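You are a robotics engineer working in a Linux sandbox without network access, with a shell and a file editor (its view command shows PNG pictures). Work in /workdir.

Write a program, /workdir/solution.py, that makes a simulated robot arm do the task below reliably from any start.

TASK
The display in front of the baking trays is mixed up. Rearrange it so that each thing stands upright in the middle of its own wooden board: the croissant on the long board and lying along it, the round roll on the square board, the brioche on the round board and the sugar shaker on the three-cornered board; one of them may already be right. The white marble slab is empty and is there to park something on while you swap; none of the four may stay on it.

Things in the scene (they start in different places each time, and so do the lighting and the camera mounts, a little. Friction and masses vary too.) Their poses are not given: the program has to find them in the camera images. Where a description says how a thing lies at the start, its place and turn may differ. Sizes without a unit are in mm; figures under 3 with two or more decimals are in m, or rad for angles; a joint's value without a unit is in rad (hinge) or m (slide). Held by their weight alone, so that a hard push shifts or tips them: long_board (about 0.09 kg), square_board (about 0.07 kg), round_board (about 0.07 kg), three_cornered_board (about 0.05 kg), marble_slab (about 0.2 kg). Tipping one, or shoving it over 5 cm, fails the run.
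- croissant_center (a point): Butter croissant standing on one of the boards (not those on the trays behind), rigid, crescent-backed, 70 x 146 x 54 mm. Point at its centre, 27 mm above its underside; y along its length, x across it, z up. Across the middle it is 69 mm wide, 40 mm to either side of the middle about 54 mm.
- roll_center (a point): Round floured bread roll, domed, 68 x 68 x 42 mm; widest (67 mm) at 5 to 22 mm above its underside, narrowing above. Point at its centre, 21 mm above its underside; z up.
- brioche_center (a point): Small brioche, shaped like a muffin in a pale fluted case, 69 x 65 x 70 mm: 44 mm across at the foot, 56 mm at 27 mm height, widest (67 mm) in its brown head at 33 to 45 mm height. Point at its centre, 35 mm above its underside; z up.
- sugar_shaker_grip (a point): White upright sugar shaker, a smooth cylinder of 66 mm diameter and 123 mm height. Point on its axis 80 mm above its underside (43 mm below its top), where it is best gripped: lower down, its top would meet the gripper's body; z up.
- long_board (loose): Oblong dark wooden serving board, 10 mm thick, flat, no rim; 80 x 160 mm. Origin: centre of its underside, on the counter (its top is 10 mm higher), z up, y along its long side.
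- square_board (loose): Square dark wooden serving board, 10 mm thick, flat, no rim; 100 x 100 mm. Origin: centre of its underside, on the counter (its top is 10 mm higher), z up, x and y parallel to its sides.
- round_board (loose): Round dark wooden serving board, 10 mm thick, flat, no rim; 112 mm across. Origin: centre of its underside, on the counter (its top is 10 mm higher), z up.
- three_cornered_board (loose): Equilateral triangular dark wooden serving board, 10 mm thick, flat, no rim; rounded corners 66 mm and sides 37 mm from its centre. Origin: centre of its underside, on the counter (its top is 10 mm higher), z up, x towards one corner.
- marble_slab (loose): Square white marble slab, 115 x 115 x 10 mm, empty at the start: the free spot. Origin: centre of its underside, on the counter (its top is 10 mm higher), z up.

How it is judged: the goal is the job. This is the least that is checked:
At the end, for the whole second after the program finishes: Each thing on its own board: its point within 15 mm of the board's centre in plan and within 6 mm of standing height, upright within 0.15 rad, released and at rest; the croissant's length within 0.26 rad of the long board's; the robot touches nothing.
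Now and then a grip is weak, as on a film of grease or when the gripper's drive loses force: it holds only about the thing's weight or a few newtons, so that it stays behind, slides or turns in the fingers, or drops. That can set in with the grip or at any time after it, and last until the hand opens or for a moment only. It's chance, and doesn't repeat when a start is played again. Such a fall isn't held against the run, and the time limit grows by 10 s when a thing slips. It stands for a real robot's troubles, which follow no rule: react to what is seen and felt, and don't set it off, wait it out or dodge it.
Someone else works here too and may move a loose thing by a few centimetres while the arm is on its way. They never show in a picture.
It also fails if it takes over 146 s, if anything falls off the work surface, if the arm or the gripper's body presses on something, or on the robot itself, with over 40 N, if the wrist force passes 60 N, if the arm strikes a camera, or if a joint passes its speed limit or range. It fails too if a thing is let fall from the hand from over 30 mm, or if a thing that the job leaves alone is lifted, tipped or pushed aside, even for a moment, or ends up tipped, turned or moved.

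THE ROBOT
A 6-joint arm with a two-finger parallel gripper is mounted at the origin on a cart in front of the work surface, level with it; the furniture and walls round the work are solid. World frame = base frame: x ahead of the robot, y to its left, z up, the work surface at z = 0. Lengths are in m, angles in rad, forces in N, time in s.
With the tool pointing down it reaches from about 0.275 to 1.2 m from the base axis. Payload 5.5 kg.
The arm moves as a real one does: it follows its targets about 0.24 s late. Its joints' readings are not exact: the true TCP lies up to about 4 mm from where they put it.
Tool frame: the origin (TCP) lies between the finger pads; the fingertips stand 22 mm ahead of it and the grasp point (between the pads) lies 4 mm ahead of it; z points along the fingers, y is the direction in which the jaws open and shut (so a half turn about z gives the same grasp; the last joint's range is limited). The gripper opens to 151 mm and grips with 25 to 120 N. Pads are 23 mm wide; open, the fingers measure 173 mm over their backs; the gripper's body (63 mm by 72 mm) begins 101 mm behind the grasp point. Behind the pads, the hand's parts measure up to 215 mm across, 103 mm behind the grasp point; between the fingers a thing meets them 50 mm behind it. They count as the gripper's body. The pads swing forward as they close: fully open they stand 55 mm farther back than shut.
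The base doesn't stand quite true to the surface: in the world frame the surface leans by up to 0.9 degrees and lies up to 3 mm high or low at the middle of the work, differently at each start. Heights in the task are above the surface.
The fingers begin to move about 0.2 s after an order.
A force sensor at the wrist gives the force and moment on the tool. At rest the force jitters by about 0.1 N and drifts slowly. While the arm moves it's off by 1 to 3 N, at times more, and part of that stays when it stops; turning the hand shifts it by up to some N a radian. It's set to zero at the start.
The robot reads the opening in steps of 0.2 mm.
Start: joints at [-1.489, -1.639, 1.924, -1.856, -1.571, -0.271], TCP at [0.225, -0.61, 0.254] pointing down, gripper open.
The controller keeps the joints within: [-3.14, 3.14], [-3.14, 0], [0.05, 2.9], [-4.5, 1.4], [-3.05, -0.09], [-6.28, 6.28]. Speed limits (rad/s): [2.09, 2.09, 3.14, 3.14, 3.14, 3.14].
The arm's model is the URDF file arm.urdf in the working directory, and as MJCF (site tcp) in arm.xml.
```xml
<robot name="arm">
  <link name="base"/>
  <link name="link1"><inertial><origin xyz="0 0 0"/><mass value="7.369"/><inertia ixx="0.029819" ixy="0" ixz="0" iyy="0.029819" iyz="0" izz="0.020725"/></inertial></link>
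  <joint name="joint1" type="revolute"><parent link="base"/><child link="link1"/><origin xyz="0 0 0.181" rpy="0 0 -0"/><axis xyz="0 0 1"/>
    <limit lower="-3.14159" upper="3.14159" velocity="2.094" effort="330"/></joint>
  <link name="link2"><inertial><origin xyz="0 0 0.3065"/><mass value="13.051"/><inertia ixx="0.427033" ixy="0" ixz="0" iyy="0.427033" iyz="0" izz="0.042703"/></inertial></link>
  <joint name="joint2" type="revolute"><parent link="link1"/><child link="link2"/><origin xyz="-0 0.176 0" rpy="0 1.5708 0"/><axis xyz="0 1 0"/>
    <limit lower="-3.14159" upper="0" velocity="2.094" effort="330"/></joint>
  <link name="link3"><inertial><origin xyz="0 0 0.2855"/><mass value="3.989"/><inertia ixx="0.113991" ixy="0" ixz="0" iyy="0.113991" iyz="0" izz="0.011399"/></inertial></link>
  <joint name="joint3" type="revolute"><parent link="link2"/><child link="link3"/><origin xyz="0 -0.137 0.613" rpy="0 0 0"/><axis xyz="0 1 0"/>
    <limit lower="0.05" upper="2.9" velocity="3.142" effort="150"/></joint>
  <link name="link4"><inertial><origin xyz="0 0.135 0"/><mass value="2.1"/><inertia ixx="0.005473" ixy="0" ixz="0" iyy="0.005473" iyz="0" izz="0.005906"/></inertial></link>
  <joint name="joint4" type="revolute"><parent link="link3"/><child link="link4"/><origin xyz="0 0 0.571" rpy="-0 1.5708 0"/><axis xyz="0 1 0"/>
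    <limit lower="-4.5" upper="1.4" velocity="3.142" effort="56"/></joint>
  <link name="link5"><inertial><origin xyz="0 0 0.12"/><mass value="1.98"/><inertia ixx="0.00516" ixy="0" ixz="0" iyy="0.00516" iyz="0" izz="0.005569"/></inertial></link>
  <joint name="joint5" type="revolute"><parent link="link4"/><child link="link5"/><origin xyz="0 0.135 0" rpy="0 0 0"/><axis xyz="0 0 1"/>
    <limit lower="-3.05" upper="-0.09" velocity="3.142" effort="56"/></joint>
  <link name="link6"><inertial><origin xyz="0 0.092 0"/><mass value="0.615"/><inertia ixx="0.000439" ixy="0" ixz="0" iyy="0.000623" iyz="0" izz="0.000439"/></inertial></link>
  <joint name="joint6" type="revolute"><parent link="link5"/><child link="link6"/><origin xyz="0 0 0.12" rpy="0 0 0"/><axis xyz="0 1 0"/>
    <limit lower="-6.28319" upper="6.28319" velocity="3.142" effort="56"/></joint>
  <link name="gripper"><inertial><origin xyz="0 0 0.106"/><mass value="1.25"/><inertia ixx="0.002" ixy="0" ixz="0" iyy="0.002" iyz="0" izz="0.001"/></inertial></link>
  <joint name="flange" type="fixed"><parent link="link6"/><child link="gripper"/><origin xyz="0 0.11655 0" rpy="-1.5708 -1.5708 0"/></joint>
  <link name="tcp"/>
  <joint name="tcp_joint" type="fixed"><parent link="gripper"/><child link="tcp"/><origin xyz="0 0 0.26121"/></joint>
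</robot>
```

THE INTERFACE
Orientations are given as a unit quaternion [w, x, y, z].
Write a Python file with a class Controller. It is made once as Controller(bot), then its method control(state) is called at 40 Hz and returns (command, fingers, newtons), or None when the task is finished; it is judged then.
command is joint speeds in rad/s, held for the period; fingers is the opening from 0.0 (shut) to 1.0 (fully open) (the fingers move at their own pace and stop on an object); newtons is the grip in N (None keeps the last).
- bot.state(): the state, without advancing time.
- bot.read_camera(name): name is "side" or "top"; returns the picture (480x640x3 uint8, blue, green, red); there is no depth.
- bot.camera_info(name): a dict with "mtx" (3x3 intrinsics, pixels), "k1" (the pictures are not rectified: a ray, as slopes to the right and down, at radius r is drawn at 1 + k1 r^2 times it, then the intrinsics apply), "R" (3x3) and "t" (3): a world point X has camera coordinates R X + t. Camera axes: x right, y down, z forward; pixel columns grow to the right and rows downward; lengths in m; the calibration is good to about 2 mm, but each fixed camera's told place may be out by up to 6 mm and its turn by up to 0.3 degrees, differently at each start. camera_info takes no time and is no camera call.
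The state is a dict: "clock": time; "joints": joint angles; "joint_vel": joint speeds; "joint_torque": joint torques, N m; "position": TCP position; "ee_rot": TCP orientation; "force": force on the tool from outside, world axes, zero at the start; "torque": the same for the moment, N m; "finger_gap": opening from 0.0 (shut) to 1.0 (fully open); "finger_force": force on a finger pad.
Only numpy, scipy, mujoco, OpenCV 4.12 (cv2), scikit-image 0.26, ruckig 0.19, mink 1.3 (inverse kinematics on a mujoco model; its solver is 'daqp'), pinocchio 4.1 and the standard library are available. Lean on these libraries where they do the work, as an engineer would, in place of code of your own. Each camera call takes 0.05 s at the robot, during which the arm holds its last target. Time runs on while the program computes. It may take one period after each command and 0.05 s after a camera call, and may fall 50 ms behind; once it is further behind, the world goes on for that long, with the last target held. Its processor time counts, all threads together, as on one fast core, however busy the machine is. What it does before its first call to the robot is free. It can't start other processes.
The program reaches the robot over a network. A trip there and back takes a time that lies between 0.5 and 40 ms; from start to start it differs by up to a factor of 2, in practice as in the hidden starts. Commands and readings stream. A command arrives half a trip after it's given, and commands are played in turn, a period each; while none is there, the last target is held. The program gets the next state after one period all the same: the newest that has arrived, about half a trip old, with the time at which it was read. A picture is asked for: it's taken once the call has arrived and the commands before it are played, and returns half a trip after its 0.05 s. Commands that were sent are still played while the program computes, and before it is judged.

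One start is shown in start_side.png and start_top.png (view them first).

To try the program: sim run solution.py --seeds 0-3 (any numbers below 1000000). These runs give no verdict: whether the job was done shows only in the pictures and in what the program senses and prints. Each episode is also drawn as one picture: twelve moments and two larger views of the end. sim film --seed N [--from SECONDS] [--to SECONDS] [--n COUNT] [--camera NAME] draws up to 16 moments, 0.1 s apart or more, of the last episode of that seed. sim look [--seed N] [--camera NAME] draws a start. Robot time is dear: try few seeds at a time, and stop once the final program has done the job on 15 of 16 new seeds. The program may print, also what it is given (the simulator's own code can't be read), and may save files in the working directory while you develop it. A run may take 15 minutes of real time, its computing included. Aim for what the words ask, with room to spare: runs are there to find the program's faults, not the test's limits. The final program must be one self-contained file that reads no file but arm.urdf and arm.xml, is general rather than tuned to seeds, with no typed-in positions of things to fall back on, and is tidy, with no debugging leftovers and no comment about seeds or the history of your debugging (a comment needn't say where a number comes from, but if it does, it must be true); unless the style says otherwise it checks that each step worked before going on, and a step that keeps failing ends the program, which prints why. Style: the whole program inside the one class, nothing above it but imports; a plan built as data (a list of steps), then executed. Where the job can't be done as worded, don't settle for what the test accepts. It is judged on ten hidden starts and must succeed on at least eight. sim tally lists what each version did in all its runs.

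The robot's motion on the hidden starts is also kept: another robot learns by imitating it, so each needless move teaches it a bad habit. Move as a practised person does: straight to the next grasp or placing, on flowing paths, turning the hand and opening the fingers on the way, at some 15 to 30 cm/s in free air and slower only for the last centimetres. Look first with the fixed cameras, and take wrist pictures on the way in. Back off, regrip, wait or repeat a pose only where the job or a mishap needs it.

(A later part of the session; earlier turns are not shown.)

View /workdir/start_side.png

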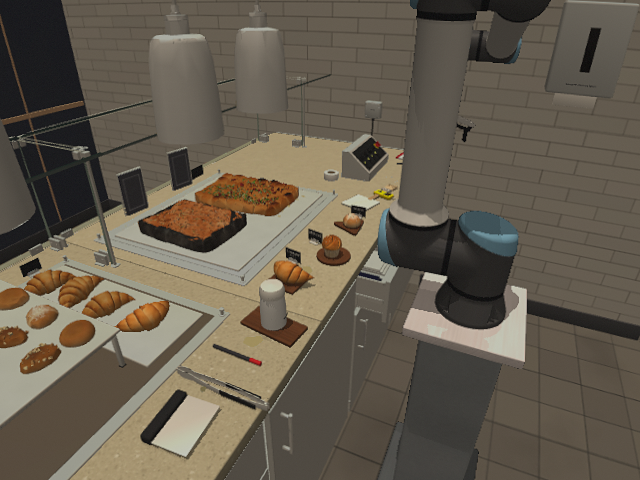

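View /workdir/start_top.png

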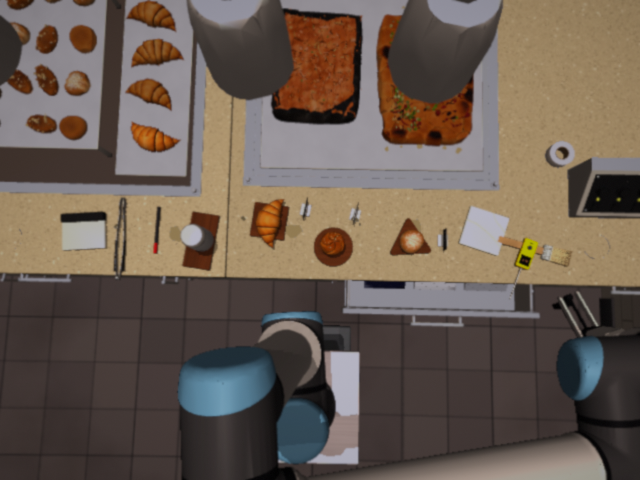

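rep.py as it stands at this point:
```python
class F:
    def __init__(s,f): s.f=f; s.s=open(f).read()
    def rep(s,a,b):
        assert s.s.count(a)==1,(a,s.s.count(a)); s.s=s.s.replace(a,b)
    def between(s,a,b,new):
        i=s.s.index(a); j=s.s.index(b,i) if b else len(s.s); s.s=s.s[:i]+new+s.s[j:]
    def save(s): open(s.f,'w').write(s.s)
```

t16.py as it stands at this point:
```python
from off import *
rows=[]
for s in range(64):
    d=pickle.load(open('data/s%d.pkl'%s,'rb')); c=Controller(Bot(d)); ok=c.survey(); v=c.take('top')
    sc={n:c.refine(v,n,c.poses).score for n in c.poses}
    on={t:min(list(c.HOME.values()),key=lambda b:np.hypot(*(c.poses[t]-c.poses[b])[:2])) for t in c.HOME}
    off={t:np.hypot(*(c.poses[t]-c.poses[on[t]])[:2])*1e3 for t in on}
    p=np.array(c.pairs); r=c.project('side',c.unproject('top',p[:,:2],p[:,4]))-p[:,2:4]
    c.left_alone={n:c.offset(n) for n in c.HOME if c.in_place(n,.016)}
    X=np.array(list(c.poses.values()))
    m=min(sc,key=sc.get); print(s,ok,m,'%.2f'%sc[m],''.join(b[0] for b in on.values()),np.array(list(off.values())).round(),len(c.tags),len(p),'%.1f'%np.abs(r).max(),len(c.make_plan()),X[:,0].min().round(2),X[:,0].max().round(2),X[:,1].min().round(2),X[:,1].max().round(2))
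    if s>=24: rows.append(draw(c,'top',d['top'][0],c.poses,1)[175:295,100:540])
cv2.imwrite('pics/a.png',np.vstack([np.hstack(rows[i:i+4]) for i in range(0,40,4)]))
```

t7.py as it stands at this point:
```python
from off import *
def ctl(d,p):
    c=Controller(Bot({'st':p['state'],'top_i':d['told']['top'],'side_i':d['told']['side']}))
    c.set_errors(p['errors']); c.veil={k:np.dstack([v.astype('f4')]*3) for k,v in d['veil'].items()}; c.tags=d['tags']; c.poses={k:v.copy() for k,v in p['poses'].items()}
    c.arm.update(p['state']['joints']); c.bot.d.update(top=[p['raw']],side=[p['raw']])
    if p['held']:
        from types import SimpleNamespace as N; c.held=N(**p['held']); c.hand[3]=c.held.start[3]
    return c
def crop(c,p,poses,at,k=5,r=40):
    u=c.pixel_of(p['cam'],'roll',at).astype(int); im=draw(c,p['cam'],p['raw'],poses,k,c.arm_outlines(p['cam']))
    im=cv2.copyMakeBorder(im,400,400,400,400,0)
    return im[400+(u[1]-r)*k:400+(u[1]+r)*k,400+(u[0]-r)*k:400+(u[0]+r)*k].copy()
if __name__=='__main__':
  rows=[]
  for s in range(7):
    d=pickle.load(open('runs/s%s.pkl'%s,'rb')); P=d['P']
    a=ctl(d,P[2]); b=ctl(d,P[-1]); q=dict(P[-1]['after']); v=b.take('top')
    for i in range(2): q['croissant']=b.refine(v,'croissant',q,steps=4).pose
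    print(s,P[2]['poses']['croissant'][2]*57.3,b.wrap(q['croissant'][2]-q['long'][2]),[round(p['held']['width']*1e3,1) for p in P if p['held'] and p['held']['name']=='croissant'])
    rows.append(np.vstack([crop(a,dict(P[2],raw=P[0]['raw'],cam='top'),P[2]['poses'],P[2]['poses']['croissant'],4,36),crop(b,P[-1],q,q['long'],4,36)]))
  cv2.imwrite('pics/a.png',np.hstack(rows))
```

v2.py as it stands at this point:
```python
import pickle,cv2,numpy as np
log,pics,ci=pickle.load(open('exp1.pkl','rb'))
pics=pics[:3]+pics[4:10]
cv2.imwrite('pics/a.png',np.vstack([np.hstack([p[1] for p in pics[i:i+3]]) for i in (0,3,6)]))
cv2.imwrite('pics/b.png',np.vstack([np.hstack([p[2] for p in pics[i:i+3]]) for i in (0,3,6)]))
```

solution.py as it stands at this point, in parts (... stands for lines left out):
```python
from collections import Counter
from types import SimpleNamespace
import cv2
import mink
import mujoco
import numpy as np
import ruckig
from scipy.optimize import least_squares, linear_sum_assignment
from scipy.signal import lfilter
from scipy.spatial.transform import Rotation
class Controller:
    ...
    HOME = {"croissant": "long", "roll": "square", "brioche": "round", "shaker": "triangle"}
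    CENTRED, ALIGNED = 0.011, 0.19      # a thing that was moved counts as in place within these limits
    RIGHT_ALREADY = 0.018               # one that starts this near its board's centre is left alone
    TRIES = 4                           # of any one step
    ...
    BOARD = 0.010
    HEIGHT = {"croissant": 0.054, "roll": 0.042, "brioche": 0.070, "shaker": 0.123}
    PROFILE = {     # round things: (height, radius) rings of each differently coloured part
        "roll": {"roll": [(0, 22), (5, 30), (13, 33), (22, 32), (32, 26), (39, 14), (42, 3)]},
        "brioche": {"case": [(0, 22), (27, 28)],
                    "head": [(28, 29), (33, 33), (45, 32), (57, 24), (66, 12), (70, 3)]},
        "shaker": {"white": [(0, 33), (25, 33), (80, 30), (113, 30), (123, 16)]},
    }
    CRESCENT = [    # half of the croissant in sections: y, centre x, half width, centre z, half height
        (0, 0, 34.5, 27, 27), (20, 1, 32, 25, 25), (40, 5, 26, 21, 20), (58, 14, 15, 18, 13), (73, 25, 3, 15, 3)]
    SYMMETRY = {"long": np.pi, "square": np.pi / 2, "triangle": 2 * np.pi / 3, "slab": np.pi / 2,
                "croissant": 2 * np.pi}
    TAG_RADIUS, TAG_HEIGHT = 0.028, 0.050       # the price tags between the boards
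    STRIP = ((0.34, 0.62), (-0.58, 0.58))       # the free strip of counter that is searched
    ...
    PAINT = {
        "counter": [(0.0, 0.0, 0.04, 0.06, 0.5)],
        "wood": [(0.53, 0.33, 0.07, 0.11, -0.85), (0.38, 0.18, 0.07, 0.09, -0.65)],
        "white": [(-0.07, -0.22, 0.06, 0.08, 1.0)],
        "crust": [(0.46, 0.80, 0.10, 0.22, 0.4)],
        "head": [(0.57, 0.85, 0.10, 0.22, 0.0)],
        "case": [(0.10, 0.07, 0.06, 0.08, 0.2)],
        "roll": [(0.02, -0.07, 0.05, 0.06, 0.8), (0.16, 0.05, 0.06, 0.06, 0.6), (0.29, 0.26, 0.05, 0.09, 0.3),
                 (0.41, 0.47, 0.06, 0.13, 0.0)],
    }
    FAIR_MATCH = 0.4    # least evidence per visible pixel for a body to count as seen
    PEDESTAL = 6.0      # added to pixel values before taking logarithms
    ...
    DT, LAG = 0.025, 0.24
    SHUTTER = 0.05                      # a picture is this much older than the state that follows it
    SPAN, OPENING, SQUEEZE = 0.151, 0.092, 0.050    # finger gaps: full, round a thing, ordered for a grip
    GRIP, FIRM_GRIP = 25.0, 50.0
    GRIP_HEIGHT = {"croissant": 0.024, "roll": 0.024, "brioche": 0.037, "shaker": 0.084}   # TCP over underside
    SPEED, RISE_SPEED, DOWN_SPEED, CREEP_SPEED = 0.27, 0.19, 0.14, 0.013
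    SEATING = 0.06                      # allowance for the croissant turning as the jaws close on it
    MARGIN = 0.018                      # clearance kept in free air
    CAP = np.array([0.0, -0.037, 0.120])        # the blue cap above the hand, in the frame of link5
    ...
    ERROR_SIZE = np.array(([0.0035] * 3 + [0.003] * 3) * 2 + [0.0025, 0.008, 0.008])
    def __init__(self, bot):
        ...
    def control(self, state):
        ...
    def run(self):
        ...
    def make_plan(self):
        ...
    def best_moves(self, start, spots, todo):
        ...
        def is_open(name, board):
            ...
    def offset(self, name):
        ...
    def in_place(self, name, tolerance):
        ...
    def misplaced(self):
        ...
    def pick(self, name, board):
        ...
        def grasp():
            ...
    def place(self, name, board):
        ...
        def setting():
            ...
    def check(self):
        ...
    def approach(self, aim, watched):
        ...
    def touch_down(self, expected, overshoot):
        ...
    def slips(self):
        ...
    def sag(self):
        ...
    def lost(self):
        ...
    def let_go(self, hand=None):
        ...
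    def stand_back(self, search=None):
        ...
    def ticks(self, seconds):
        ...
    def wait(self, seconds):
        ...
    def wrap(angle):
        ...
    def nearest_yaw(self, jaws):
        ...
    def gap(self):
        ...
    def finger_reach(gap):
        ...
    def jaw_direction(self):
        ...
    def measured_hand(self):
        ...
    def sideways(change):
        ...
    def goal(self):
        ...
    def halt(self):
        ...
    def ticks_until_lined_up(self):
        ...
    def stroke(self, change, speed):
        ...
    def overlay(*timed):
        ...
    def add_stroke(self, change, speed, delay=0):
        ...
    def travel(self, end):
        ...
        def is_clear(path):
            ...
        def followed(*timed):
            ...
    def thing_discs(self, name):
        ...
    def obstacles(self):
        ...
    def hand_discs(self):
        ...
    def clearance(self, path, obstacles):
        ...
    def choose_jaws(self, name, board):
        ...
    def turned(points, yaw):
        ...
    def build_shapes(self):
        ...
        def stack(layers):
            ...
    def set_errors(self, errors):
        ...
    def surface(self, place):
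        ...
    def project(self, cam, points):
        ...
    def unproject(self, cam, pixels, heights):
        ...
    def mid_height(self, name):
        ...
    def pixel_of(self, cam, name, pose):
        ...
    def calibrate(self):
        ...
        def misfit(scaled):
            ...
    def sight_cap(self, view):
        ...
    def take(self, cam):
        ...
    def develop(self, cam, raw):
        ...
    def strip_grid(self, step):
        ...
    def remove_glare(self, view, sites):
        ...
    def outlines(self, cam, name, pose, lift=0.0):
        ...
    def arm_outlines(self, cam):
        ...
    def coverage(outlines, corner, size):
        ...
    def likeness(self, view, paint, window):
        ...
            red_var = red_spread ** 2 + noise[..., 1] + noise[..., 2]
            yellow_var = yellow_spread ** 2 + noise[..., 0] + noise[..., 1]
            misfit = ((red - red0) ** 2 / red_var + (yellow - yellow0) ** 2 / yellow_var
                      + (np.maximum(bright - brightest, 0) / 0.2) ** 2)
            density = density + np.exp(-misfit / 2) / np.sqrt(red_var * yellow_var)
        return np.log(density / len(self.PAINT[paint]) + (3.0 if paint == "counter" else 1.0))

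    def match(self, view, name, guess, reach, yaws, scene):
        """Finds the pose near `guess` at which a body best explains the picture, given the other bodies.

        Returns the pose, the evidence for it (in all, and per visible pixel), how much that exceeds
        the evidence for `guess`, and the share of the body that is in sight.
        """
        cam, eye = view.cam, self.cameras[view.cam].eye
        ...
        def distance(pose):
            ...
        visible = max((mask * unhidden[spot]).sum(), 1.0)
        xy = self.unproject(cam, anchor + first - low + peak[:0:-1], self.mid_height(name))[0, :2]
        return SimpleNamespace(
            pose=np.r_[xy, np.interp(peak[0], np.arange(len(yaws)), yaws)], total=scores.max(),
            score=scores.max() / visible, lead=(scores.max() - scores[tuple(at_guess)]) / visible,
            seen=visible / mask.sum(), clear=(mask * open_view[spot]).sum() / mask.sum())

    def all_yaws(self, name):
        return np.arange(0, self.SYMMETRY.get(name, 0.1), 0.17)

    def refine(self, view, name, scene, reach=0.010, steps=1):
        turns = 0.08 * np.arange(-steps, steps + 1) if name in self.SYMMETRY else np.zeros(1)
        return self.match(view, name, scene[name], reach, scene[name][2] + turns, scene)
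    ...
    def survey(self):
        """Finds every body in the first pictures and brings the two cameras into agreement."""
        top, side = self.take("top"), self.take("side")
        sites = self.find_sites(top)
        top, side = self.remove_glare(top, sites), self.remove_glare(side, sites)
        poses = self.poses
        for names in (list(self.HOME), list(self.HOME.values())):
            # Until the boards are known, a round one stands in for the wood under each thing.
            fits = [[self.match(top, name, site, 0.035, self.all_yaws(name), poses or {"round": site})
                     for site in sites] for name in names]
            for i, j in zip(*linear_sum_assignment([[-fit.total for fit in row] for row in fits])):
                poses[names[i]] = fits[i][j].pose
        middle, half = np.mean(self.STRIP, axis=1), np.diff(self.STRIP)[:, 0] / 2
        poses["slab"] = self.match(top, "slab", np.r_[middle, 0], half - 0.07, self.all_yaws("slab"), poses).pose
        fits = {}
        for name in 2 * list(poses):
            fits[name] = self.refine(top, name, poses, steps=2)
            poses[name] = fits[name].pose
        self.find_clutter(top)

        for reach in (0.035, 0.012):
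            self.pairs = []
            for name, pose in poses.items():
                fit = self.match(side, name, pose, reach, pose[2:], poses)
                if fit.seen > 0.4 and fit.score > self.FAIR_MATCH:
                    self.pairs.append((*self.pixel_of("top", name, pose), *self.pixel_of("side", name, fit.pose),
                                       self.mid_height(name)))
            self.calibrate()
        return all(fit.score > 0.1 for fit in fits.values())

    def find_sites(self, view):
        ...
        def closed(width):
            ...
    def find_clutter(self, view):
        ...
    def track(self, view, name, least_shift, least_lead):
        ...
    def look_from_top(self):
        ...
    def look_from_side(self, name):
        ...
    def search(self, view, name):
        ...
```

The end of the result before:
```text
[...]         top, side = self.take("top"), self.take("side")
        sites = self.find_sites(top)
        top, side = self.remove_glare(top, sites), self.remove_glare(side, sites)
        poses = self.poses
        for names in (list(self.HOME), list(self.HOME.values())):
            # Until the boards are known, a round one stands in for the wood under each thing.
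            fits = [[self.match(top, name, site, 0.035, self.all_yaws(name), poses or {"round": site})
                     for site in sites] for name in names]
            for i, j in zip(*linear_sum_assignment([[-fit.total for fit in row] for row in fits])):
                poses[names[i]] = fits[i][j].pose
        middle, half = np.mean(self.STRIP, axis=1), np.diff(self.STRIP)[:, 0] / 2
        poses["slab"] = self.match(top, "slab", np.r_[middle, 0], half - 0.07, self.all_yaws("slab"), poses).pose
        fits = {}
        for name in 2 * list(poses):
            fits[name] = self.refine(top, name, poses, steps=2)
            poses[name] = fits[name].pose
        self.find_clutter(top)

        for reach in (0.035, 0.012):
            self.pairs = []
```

```bash
cd /workdir; python3 - <<'E'
from rep import F
f=F('solution.py')
f.rep("self.match(top, name, site, 0.035,","self.match(top, name, site, 0.045,")
f.between("    def match(self","    def all_yaws",'''    def evidence(self, view, name, guess, scene, first, last):
        """For the window between two corners: how much better each of a body's paints explains each pixel
        than what lies behind it, which pixels nothing hides, and which the arm does not hide."""
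        cam, eye = view.cam, self.cameras[view.cam].eye
        window, size = np.s_[first[1]:last[1], first[0]:last[0]], last - first

        def distance(pose):
            return np.linalg.norm(pose[:2] - eye[:2])

        behind = self.likeness(view, "counter", window)
        in_front = [self.outlines(cam, "tag", np.r_[tag, 0])[0][1] for tag in self.tags
                    if cam == "side" and 0 < distance(guess) - distance(tag) < 0.25]
        for other in sorted(scene.keys() - {name}, key=lambda body: (body in self.HOME, -distance(scene[body]))):
            if (np.abs(self.pixel_of(cam, other, scene[other]) - (first + last) / 2) > size / 2 + 35).any():
                continue
            parts = self.outlines(cam, other, scene[other])
            if other in self.HOME and (name not in self.HOME or distance(scene[other]) < distance(guess)):
                in_front += [edge for _, edge in parts]
                continue
            for paint in dict(parts):
                share = self.coverage([edge for p, edge in parts if p == paint], first, size)
                if share.any():
                    behind += share * (self.likeness(view, paint, window) - behind)
        unhidden, clear_of_arm = (1 - cv2.dilate(self.coverage(edges, first, size), np.ones((3, 3)))
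                                  for edges in (in_front + view.arm, view.arm))
        gains = {paint: (np.clip(self.likeness(view, paint, window) - behind, -2, 2) * unhidden).astype("f4")
                 for paint in dict(self.shapes[name])}
        return gains, unhidden, clear_of_arm

    def match(self, view, name, guess, reach, yaws, scene):
        """Finds the pose within reach of `guess` at which a body best explains the picture, given the others.

        Returns the pose; the evidence for it, in `total` and per visible pixel (`score`); its `lead` over
        the guess; and the shares of the body that are `seen` and that are `clear` of the arm.
        """
        cam = view.cam
        anchor = self.pixel_of(cam, name, guess)
        shapes = [self.outlines(cam, name, np.r_[guess[:2], yaw]) for yaw in yaws]
        points = np.vstack([edge for shape in shapes for _, edge in shape])
        low = np.floor(points.min(axis=0)).astype(int) - 1
        size = np.ceil(points.max(axis=0)).astype(int) + 2 - low
        slack = np.max([np.abs(self.pixel_of(cam, name, guess[:2] + np.multiply(reach, (1, side))) - anchor)
                        for side in (-1, 1)], axis=0).astype(int) + 2
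        first, last = np.maximum(low - slack, 0), np.minimum(low + size + slack, view.raw.shape[1::-1])
        gains, unhidden, clear_of_arm = self.evidence(view, name, guess, scene, first, last)

        scores, masks = [], []      # for each yaw; a score for each shift of the outline within the window
        for shape in shapes:
            score = mask = 0.0
            for paint in reversed(gains):
                part = self.coverage([edge for p, edge in shape if p == paint], low, size) * (1 - mask)
                score, mask = score + cv2.matchTemplate(gains[paint], part, cv2.TM_CCORR), mask + part
            scores.append(score)
            masks.append(mask)
        rows, cols = np.indices(scores[0].shape)
        places = self.unproject(cam, anchor + first - low + np.c_[cols.ravel(), rows.ravel()], self.mid_height(name))
        beyond_reach = np.abs((places[:, :2] - guess[:2]) / reach).max(axis=1).reshape(rows.shape) - 1
        scores = np.array(scores) - masks[0].sum() * np.maximum(beyond_reach, 0)
        at_guess = (len(yaws) // 2, *(low - first)[::-1])
        scores[at_guess] += 0.01    # a tie leaves the body where it is

        (turn, row, col), peak = self.summit(scores)
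        mask, spot = masks[turn], np.s_[row:row + size[1], col:col + size[0]]
        visible = max((mask * unhidden[spot]).sum(), 1.0)
        xy = self.unproject(cam, anchor + first - low + peak[:0:-1], self.mid_height(name))[0, :2]
        return SimpleNamespace(
            pose=np.r_[xy, np.interp(peak[0], np.arange(len(yaws)), yaws)], total=scores.max(),
            score=scores.max() / visible, lead=(scores.max() - scores[at_guess]) / visible,
            seen=visible / mask.sum(), clear=(mask * clear_of_arm[spot]).sum() / mask.sum())

    @staticmethod
    def summit(scores):
        """The index of the highest score, and the same refined by a parabola along each axis."""
        best = np.array(np.unravel_index(scores.argmax(), scores.shape))
        peak = best.astype(float)
        for axis, step in enumerate(np.eye(scores.ndim, dtype=int)):
            if 0 < best[axis] < scores.shape[axis] - 1:
                before, top, after = (scores[tuple(best + k * step)] for k in (-1, 0, 1))
                peak[axis] += (before - after) / 2 / min(before - 2 * top + after, -1e-6)
        return best, peak

''')
f.save()
E
python3 t16.py | sort -k4 -n | head -4; python3 t16.py | awk '{print $2,$5}' | sort | uniq -c
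cat > t20.py <<'E'
from t7 import *
import glob
o=[]
for f in sorted(glob.glob('runs/s*.pkl')):
    d=pickle.load(open(f,'rb')); n=k=0
    for p in d['P'][2:]:
        if p['cam']=='top' and p['phase'].startswith('pick'):
            c=ctl(d,p); c.calibrate=lambda:0; c.sight_cap(c.take('top')); n+=1;k+=len(c.caps)
    o.append('%d/%d'%(k,n))
print(*o)
E
python3 t20.py; awk 'length>120{print FNR}' solution.py; sed -n '/def survey/,$p' solution.py
```

```text
46 True round 0.73 srtl [6. 5. 4. 6.] 8 8 0.5 11 0.44 0.51 -0.42 0.42
43 True slab 0.85 srtl [8. 4. 4. 5.] 6 8 0.6 11 0.44 0.52 -0.43 0.4
8 True slab 1.02 strl [ 3.  6. 11.  2.] 8 8 1.4 9 0.42 0.5 -0.45 0.41
34 True slab 1.04 strl [ 2.  3. 12.  1.] 5 8 1.0 9 0.43 0.48 -0.45 0.4
     30 True srtl
     34 True strl
6/6 9/9 9/9 12/12 6/6 6/6 9/9 2/2 5/13 9/9 5/5 11/11 4/4 9/9 4/4 11/11 10/10 10/10 7/7 6/6 9/9 8/8 9/9 8/8 6/6 6/6 8/8 9/9 9/9 8/8 9/9 8/8 6/6 5/5
    def survey(self):
        """Finds every body in the first pictures and brings the two cameras into agreement."""
        top, side = self.take("top"), self.take("side")
        sites = self.find_sites(top)
        top, side = self.remove_glare(top, sites), self.remove_glare(side, sites)
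        poses = self.poses
        for names in (list(self.HOME), list(self.HOME.values())):
            # Until the boards are known, a round one stands in for the wood under each thing.
            fits = [[self.match(top, name, site, 0.045, self.all_yaws(name), poses or {"round": site})
                     for site in sites] for name in names]
            for i, j in zip(*linear_sum_assignment([[-fit.total for fit in row] for row in fits])):
                poses[names[i]] = fits[i][j].pose
        middle, half = np.mean(self.STRIP, axis=1), np.diff(self.STRIP)[:, 0] / 2
        poses["slab"] = self.match(top, "slab", np.r_[middle, 0], half - 0.07, self.all_yaws("slab"), poses).pose
        fits = {}
        for name in 2 * list(poses):
            fits[name] = self.refine(top, name, poses, steps=2)
            poses[name] = fits[name].pose
        self.find_clutter(top)

        for reach in (0.035, 0.012):
            self.pairs = []
            for name, pose in poses.items():
                fit = self.match(side, name, pose, reach, pose[2:], poses)
                if fit.seen > 0.4 and fit.score > self.FAIR_MATCH:
                    self.pairs.append((*self.pixel_of("top", name, pose), *self.pixel_of("side", name, fit.pose),
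                                       self.mid_height(name)))
            self.calibrate()
        return all(fit.score > 0.1 for fit in fits.values())

    def find_sites(self, view):
        """The places of the four largest patches of wood and crust."""
        step = 0.004
        grid = self.strip_grid(step)
        colour = cv2.remap(view.colour, self.project(view.cam, grid).astype("f4"), None, cv2.INTER_LINEAR)
        warm, pale = (colour[..., 0] > 0.2).astype("u1"), colour[..., 1] < -0.08

        def closed(width):
            disc = cv2.getStructuringElement(cv2.MORPH_ELLIPSE, (2 * round(width / step / 2) + 1,) * 2)
            return cv2.morphologyEx(warm, cv2.MORPH_CLOSE, disc, borderValue=0) > 0

        # The roll's floury top and the shaker leave holes, which are filled first.
        filled = (closed(0.045) | (closed(0.110) & pale)).astype("f4")
        warm = cv2.GaussianBlur(filled, (0, 0), 0.030 / step, borderType=cv2.BORDER_CONSTANT)
        sites = []
        for _ in self.HOME:
            sites.append(grid[np.unravel_index(warm.argmax(), warm.shape)])
            warm[np.linalg.norm(grid - sites[-1], axis=-1) < 0.100] = 0
        return sites

    def find_clutter(self, view):
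        """Notes what else looks white, and among that the price tags, by their small feet."""
        step = 0.002
        grid = self.strip_grid(step)
        white = (self.likeness(view, "white", np.s_[:]) > self.likeness(view, "counter", np.s_[:])).astype("u1")
        for name, pose in self.poses.items():
            for _, edge in self.outlines(view.cam, name, pose):
                cv2.fillConvexPoly(white, np.rint(edge).astype("i4"), 0)
        self.white_clutter = white > 0
        white = cv2.remap(white, self.project(view.cam, grid).astype("f4"), None, cv2.INTER_NEAREST)
        white = cv2.morphologyEx(white, cv2.MORPH_CLOSE, np.ones((4, 4)))
        white = cv2.morphologyEx(white, cv2.MORPH_OPEN, np.ones((7, 7)), borderValue=0)
        _, _, stats, centres = cv2.connectedComponentsWithStats(white)
        self.tags = [grid[round(row), round(col), :2] for (col, row), area
                     in zip(centres[1:], stats[1:, cv2.CC_STAT_AREA]) if area * step ** 2 < 0.0016]

    def track(self, view, name, least_shift, least_lead):
        """Matches a body near its last pose, and follows it if it has clearly been moved."""
        fit = self.refine(view, name, self.poses, 0.05)
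        shift = np.linalg.norm(fit.pose[:2] - self.poses[name][:2])
        if shift > least_shift and fit.lead > least_lead and fit.seen > 0.3 and fit.score > self.FAIR_MATCH:
            self.poses[name] = fit.pose
            fit = self.refine(view, name, self.poses, steps=4)
            self.poses[name] = fit.pose
        return fit

    def look_from_top(self):
        """Updates the calibration and every body that the arm leaves in sight; returns picture and matches."""
        view, fits = self.take("top"), {}
        if not self.caps or not len(self.queue):
            self.sight_cap(view)
        for name in sorted(self.poses, key=lambda body: body not in self.HOME):
            fit = fits[name] = self.track(view, name, 0.008, 0.25)
            if fit.clear > 0.9 and fit.score > self.FAIR_MATCH:
                self.poses[name] = fit.pose
        return view, fits

    def look_from_side(self, name):
        """Checks one body from under the hand; returns False if it should be in sight but is not.

        This view is the coarser one, so it overrules the top camera only on strong evidence.
        """
        fit = self.track(self.take("side"), name, 0.014, 0.55)
        return fit.seen < 0.5 or fit.score > 0

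    def search(self, view, name):
        """Looks for a thing far round its last place; forgets it if it is not found standing."""
        last = self.poses.pop(name)
        if name == "shaker":
            view.colour[self.white_clutter] = 0.0       # as if bare counter
        middle = np.mean(self.STRIP[0])
        fits = [self.match(view, name, np.array([middle, y, 0]), (0.11, 0.05), self.all_yaws(name), self.poses)
                for y in np.clip(last[1] + np.arange(-0.27, 0.28, 0.09), *self.STRIP[1])]
        best = max(fits, key=lambda fit: fit.total)
        best = self.refine(view, name, {**self.poses, name: best.pose}, steps=2)
        if best.score > 2 * self.FAIR_MATCH and best.seen > 0.3:
            self.poses[name] = best.pose
            self.fallen.add(name)
```

```bash
cd /workdir; sim run solution.py --seeds 1000-1007 | sed 's/peaks (forces.*limit)//' | tee f1.txt | grep -v drawn
cat > ends.py <<'E'
import re,sys,cv2,numpy as np
ims=[]
for m in re.finditer(r'seed (\d+) drawn, picture: (\S+)',open(sys.argv[1]).read()):
    im=cv2.imread(m.group(2)); t=cv2.resize(im[675+160:675+280,90:520],None,fx=2.2,fy=2.2,interpolation=cv2.INTER_CUBIC); s=cv2.resize(im[675+150:675+370,770:990],(t.shape[0],)*2,interpolation=cv2.INTER_CUBIC)
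    cv2.putText(t,m.group(1),(5,20),0,.7,(0,255,255),2); ims.append(np.hstack([t,s]))
cv2.imwrite('pics/a.png',np.vstack([np.hstack(ims[i:i+2]) for i in range(0,len(ims),2)]))
E
python3 ends.py f1.txt
```

View /workdir/pics/a.png

```text
seed 1000: ran (42.79 s, 0.54 s of it while the program computed)
  : {'wrist_N': 18.63, 'joint_speed': 0.39}
  printed:
    4.9 s, place croissant slab: the grip gave way as the hand rose.
    Done: each thing stands on its own board.
seed 1001: ran (33.6 s, 0.51 s of it while the program computed)
  : {'wrist_N': 17.56, 'joint_speed': 0.31}
  printed:
    Done: each thing stands on its own board.
seed 1002: ran (40.7 s, 0.46 s of it while the program computed)
  : {'wrist_N': 18.51, 'joint_speed': 0.37}
  printed:
    Done: each thing stands on its own board.
seed 1003: ran (40.63 s, 0.51 s of it while the program computed)
  : {'wrist_N': 18.96, 'joint_speed': 0.41}
  printed:
    Done: each thing stands on its own board.
seed 1004: ran (40.13 s, 0.55 s of it while the program computed)
  : {'wrist_N': 19.19, 'joint_speed': 0.39}
  printed:
    Done: each thing stands on its own board.
seed 1005: ran (34.48 s, 0.66 s of it while the program computed)
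  : {'wrist_N': 17.82, 'joint_speed': 0.3}
  printed:
    Done: each thing stands on its own board.
seed 1006: ran (33.67 s, 0.53 s of it while the program computed)
  : {'wrist_N': 17.23, 'joint_speed': 0.29}
  printed:
    Done: each thing stands on its own board.
seed 1007: ran (41.98 s, 0.66 s of it while the program computed)
  : {'wrist_N': 16.37, 'joint_speed': 0.55}
  printed:
    5.0 s, place croissant slab: the grip gave way as the hand rose.
    Done: each thing stands on its own board.
8 run
```

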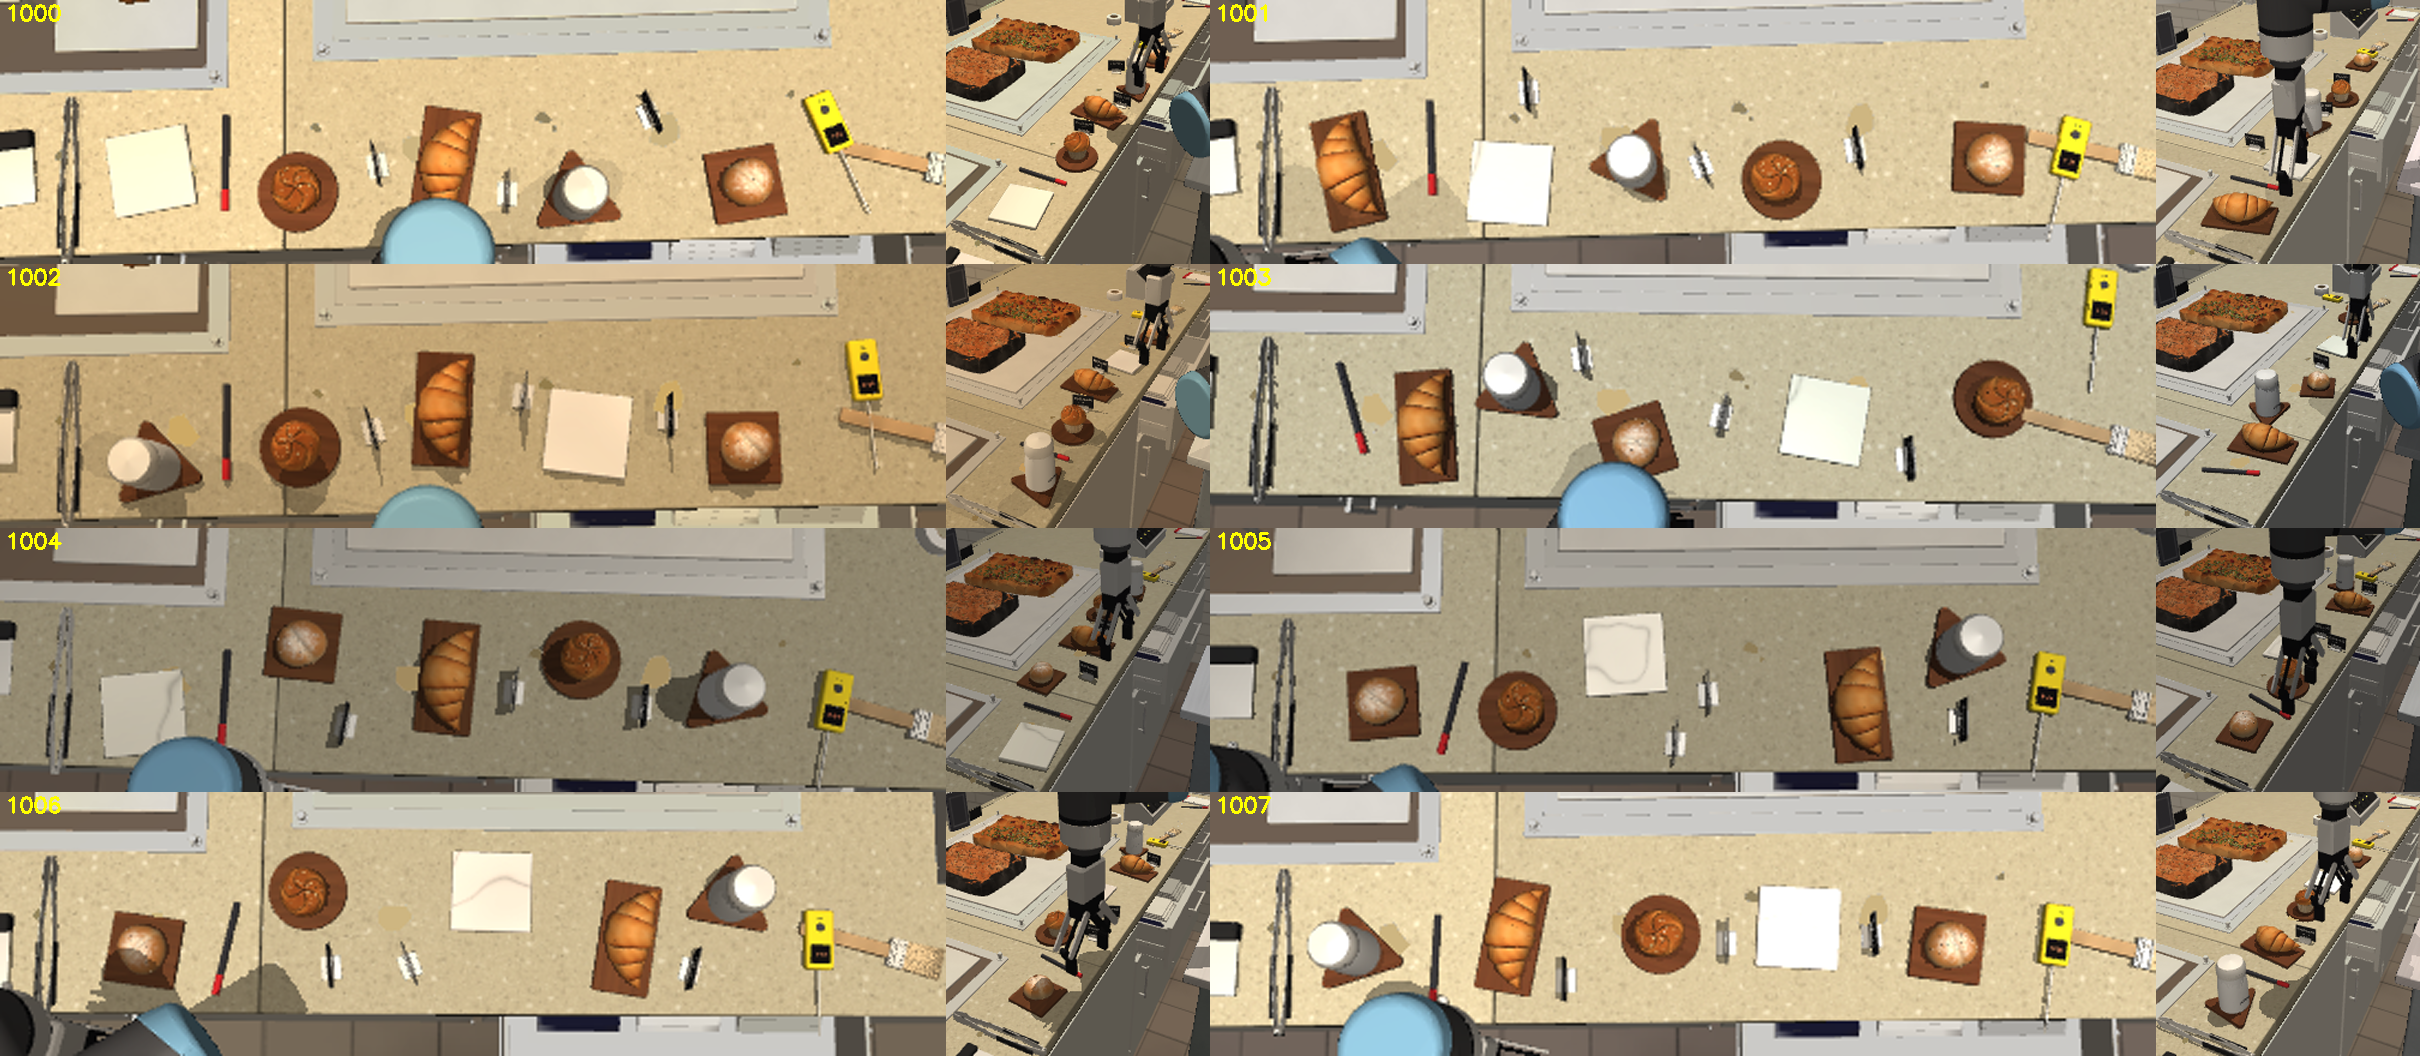

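```bash
cd /workdir && sim run solution.py --seeds 1008-1015 | sed 's/peaks (forces.*limit)//' | tee f2.txt | grep -v drawn; python3 ends.py f2.txt
```

```text
seed 1008: ran (33.69 s, 0.57 s of it while the program computed)
  : {'wrist_N': 17.04, 'joint_speed': 0.29}
  printed:
    Done: each thing stands on its own board.
seed 1009: ran (40.93 s, 0.47 s of it while the program computed)
  : {'wrist_N': 15.74, 'joint_speed': 0.3}
  printed:
    Done: each thing stands on its own board.
seed 1010: ran (40.33 s, 0.48 s of it while the program computed)
  : {'wrist_N': 18.03, 'joint_speed': 0.34}
  printed:
    Done: each thing stands on its own board.
seed 1011: ran (43.11 s, 0.51 s of it while the program computed)
  : {'wrist_N': 20.74, 'joint_speed': 0.55}
  printed:
    4.9 s, place croissant slab: the grip gave way as the hand rose.
    Done: each thing stands on its own board.
seed 1012: ran (32.4 s, 0.56 s of it while the program computed)
  : {'wrist_N': 20.0, 'joint_speed': 0.29}
  printed:
    Done: each thing stands on its own board.
seed 1013: ran (42.66 s, 0.36 s of it while the program computed)
  : {'wrist_N': 15.73, 'joint_speed': 0.32}
  printed:
    5.6 s, place roll slab: the grip gave way as the hand rose.
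    Done: each thing stands on its own board.
seed 1014: stopped at 30.40 s: the force at the wrist passed 60 N (30.4 s, 0.36 s of it while the program computed)
  : {'wrist_N': 61.6, 'joint_speed': 0.52}
  printed:
    27.5 s, place shaker triangle: the grip gave way as the hand rose.
seed 1015: ran (34.28 s, 0.38 s of it while the program computed)
  : {'wrist_N': 19.0, 'joint_speed': 0.41}
  printed:
    Done: each thing stands on its own board.
8 run
```

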